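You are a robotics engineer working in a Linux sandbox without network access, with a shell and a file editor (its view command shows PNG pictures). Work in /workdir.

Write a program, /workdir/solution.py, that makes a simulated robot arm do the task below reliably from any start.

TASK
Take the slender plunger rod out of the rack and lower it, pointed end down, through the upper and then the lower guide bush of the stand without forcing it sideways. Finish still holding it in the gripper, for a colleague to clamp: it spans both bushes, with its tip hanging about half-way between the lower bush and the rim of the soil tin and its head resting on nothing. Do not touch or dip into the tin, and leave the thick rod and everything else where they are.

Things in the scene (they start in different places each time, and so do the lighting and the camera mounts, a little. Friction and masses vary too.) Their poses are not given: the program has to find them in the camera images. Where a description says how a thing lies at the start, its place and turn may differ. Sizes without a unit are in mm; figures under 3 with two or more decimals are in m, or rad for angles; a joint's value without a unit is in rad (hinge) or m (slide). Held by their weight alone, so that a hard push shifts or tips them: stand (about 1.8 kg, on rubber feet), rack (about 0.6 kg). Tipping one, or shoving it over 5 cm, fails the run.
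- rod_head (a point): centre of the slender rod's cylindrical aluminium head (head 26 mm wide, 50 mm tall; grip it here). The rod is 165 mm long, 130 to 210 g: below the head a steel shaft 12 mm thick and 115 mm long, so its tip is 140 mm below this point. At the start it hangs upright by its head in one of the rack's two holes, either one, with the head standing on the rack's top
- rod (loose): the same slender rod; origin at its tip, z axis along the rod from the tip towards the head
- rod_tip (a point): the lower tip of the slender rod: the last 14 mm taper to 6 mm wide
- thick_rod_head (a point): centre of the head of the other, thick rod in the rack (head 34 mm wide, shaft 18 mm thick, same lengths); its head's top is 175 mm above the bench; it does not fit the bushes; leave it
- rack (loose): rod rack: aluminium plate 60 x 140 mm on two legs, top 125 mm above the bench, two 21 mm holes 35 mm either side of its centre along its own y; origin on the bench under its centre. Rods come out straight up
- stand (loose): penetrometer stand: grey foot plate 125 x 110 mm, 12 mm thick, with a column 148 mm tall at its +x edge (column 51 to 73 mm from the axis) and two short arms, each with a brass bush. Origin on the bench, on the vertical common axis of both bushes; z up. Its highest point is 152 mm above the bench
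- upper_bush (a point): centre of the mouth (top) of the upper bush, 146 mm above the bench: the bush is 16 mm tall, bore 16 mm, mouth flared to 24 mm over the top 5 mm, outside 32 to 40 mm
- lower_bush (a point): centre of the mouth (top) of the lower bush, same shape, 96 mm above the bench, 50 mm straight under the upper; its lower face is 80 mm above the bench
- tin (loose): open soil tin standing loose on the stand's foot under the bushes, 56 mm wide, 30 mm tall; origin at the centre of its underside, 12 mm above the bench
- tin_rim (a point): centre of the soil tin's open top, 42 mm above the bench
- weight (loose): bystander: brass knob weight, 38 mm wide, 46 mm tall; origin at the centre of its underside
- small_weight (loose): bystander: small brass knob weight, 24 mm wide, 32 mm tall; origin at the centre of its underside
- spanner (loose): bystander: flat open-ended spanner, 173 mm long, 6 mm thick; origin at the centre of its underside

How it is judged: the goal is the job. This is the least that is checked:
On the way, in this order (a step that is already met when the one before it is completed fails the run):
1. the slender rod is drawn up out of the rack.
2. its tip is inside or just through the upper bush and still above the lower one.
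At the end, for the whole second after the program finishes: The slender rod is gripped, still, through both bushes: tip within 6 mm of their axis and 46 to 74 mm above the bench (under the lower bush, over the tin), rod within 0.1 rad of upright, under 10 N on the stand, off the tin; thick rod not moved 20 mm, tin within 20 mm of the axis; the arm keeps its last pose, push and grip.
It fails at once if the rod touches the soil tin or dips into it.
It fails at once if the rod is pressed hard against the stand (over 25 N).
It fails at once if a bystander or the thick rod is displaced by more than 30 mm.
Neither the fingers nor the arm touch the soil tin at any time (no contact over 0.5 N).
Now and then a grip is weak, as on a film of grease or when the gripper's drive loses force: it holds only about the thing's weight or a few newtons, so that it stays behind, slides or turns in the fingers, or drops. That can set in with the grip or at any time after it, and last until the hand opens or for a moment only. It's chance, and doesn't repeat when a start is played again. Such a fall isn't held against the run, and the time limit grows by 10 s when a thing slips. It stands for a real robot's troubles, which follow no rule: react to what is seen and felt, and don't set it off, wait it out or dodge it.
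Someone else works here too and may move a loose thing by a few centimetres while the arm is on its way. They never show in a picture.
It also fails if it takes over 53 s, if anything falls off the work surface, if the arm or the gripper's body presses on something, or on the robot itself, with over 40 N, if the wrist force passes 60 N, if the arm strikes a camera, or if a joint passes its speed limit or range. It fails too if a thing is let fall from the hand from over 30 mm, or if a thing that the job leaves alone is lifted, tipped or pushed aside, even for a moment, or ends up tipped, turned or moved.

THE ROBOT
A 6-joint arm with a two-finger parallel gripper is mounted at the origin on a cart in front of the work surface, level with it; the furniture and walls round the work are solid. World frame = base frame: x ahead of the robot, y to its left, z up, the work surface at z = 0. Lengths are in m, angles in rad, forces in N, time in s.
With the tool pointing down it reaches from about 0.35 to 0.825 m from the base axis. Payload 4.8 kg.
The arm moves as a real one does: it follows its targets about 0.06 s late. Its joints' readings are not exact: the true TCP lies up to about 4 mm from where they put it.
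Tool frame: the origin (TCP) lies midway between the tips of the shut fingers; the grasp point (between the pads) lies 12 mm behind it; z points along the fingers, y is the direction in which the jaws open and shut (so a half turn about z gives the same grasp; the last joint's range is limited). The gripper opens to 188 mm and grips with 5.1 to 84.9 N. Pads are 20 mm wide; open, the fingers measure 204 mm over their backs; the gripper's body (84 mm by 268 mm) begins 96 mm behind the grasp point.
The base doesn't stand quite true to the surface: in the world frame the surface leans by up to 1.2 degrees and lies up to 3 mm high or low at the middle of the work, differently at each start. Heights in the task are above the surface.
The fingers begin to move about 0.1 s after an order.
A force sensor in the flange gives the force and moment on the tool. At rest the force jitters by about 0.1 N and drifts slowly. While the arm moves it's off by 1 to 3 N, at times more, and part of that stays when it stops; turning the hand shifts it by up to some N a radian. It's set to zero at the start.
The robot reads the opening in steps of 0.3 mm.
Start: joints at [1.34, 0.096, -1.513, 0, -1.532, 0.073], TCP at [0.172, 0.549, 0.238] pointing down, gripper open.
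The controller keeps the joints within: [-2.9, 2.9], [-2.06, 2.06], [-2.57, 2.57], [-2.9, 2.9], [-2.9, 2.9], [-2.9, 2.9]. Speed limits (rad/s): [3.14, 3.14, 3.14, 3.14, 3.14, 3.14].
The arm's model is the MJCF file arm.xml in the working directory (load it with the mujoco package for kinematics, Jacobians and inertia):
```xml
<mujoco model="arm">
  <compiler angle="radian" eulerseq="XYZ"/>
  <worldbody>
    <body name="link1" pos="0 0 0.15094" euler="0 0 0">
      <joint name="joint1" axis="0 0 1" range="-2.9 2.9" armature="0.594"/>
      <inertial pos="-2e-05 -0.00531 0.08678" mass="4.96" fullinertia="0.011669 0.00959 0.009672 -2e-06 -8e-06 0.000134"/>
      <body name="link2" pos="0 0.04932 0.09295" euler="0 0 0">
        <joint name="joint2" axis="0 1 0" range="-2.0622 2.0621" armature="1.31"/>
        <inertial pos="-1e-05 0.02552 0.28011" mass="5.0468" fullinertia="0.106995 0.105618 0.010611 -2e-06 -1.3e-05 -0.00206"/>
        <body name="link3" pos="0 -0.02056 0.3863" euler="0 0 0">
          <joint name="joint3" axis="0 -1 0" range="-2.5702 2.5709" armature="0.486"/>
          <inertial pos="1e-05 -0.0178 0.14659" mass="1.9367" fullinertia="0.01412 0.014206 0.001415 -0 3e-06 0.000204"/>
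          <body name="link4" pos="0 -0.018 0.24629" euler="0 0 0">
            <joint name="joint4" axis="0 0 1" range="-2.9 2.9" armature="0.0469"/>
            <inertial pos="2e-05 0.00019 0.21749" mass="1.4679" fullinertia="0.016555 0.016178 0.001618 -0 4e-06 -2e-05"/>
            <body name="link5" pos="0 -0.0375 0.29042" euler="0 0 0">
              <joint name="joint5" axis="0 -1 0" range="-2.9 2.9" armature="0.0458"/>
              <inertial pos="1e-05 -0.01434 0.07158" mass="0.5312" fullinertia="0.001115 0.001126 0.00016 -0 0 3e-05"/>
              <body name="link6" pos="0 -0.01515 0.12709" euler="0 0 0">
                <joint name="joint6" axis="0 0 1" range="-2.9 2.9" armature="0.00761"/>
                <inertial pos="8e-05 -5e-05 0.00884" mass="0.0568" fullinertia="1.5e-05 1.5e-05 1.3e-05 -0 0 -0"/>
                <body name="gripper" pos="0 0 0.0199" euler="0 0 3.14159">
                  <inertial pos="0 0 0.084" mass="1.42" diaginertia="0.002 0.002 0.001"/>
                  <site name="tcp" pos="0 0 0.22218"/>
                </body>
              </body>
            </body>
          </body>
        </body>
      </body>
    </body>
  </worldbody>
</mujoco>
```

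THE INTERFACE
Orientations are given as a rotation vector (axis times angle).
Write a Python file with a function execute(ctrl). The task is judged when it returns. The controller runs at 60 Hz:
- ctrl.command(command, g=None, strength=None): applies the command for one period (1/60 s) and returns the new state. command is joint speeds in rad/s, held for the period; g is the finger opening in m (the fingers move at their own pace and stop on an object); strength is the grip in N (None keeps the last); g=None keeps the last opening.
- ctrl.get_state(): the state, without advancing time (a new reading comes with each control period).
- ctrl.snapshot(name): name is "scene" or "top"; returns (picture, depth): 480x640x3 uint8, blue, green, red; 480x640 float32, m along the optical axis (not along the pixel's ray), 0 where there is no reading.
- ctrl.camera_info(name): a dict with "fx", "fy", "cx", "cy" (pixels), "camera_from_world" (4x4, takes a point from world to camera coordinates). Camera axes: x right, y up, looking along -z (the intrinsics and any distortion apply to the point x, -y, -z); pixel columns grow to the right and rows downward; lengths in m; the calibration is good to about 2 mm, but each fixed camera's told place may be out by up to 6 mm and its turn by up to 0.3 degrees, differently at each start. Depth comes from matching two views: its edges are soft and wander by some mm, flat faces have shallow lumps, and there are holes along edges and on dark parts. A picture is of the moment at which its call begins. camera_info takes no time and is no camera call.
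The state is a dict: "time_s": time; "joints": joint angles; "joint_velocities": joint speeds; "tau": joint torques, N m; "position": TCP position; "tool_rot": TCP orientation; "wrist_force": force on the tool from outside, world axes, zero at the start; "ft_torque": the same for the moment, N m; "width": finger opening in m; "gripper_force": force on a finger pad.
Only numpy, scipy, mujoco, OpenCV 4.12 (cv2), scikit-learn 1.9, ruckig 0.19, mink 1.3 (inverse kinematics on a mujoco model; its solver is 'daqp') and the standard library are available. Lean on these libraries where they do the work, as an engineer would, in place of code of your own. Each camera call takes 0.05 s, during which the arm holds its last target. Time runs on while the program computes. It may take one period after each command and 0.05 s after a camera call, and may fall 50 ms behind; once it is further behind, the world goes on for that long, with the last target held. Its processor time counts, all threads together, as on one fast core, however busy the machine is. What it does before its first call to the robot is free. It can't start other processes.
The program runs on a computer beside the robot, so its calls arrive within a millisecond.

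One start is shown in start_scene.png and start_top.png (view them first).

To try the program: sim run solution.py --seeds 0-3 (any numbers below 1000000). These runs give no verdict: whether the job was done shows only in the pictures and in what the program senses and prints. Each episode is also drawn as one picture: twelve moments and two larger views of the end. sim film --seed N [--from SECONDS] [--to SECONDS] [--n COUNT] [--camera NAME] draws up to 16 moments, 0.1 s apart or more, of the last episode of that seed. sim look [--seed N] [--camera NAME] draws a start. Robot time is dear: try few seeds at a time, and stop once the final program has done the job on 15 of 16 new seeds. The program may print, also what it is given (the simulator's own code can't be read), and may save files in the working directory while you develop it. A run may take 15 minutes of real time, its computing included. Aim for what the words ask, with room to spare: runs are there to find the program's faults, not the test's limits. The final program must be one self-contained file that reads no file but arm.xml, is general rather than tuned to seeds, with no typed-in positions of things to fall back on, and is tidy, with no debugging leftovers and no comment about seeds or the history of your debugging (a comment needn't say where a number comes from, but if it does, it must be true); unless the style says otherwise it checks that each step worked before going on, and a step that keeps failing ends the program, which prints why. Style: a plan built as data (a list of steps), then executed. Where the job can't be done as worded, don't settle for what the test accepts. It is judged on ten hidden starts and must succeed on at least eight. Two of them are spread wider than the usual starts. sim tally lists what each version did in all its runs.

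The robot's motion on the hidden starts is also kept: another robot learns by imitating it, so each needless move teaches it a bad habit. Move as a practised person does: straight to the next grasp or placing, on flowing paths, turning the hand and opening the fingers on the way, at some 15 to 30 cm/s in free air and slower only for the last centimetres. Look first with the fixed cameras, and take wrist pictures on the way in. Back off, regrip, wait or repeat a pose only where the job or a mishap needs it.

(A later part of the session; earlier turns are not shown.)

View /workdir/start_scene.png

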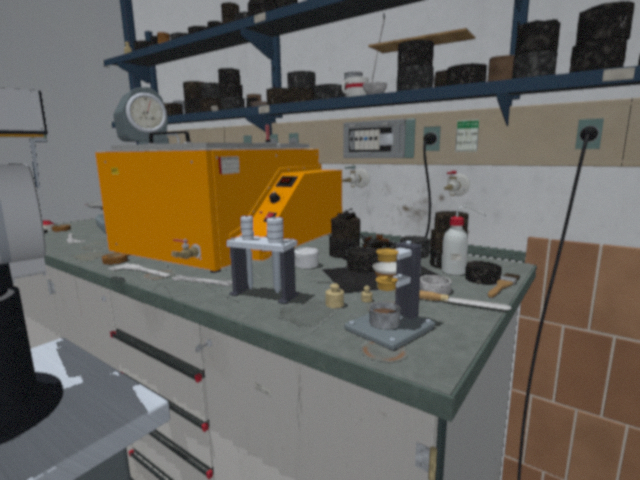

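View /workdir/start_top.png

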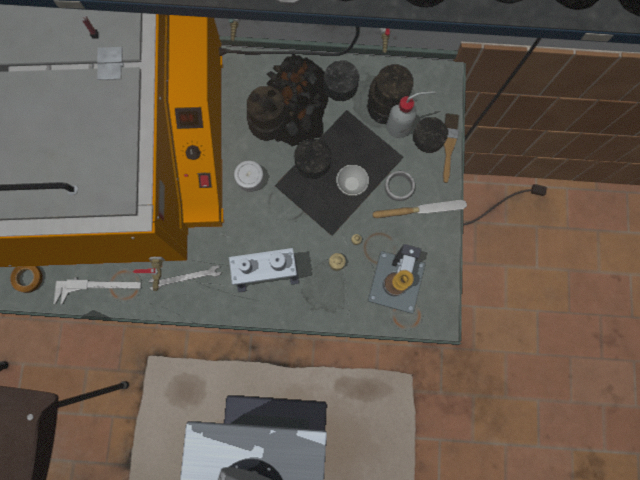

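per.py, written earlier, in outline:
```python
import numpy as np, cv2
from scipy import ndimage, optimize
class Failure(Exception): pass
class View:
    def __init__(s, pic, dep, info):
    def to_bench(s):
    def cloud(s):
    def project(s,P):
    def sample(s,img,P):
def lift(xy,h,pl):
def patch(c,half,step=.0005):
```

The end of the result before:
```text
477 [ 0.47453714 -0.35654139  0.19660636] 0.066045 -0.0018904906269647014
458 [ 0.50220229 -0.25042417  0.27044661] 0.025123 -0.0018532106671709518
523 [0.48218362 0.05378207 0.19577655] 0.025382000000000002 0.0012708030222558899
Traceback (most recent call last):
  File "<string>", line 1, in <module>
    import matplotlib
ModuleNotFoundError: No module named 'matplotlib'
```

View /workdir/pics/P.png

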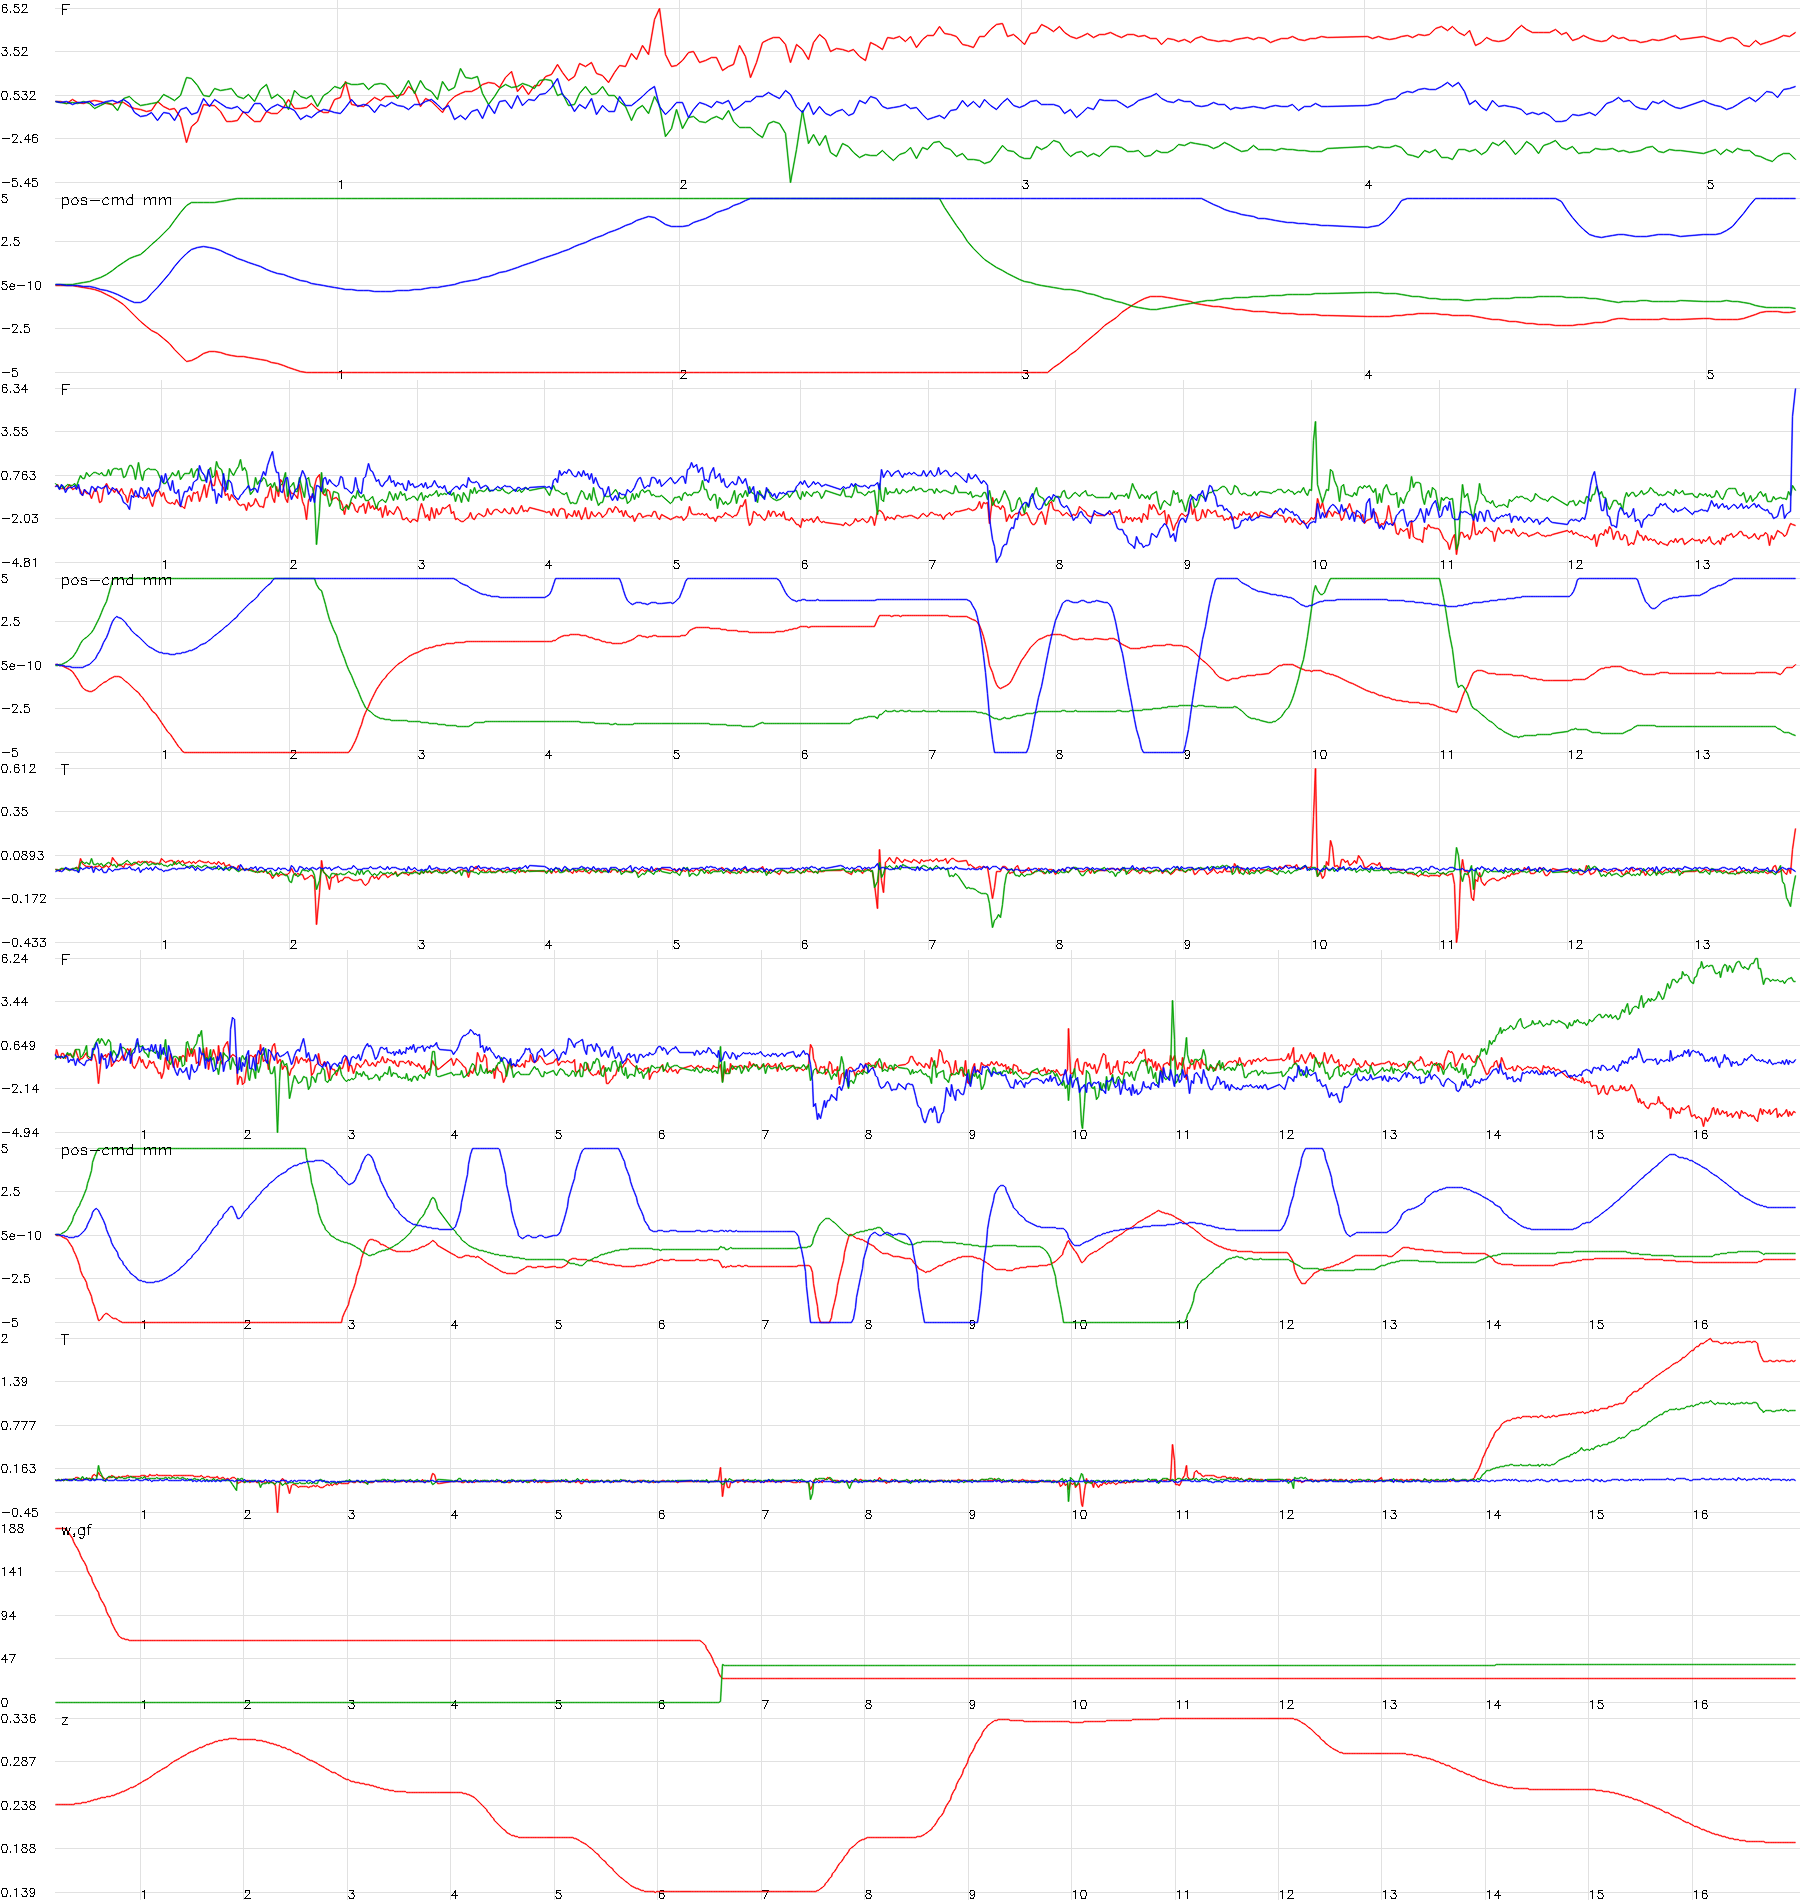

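```bash
cd /workdir; cat > v6.py <<'E'
import pickle,numpy as np,cv2
from per import *
from scipy.spatial.transform import Rotation as Rot
rows=[];rt=[]
for f in(477,458,523,460):
    L=pickle.load(open(f"data/e_{f}.pkl","rb"));row=[];r2=[]
    for tag,n,s,im,dep in L["pics"]:
        v=View(im,dep,L["info"][n]);R=Rot.from_rotvec(s["tool_rot"]).as_matrix();p=s["position"]
        Q=(v.cloud()[dep>0]-p)@R
        if n=="scene" and tag in("a250","a200","b290"):
            sg=np.sign((v.eye-p)@R[:,0])
            y,z=np.meshgrid(np.arange(-.16,.16,.0005),np.arange(-.23,.01,.0005))
            c=v.sample(im,np.stack([y*0+.042*sg,y,z],-1)@R.T+p)
            for yy in(-.134,0,.134):c[::6,int((yy+.16)/.0005)]=(0,0,255)
            for zz in(-.108,-.2,0):c[int((zz+.23)/.0005),::6]=(0,0,255)
            row.append(c)
            m=(abs(Q[:,1])<.11)&(Q[:,2]<-.135)&(Q[:,2]>-.185)&(abs(Q[:,0])<.07)
            print(f,tag,"face",np.median(Q[m,0]).round(4),np.std(Q[m,0]).round(4))
        if n=="top" and tag in("a250","a138","b330"):
            m=(abs(Q[:,1])<.12)&(abs(Q[:,1])>.06)&(abs(Q[:,0])<.025)&(Q[:,2]>-.25)&(Q[:,2]<-.1)
            print(f,tag,"top",np.median(Q[m,2]).round(4))
            y,x=np.meshgrid(np.arange(-.16,.16,.0005),np.arange(-.08,.08,.0005))
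            c=v.sample(im,np.stack([x,y,y*0-.202],-1)@R.T+p)
            for yy in(-.134,0,.134):c[::6,int((yy+.16)/.0005)]=(0,0,255)
            for zz in(-.042,.042):c[int((zz+.08)/.0005),::6]=(0,0,255)
            r2.append(c)
    while len(row)<3:row.append(row[0]*0)
    while len(r2)<3:r2.append(r2[0]*0)
    rows.append(np.hstack(row));rt.append(np.hstack(r2))
cv2.imwrite("pics/F.png",np.vstack(rows));cv2.imwrite("pics/Ft.png",np.vstack(rt))
E
python v6.py
```

View /workdir/pics/F.png

View /workdir/pics/Ft.png

```text
477 a250 face -0.0277 0.002
477 a250 top -0.2223
477 a200 face -0.028 0.0021
458 a250 face -0.0298 0.0018
458 a250 top -0.2165
458 a200 face -0.0295 0.0017
458 a138 top -0.2155
458 b330 top -0.2159
458 b290 face -0.0286 0.0015
523 a250 face -0.0302 0.0017
523 a250 top -0.2224
523 a200 face -0.0299 0.0018
523 a138 top -0.2228
523 b330 top -0.2227
523 b290 face -0.0293 0.0021
460 a250 face -0.0276 0.0017
460 a250 top -0.2196
460 a200 face -0.0281 0.0016
460 a138 top -0.2175
460 b330 top -0.2206
460 b290 face -0.0281 0.0016
```

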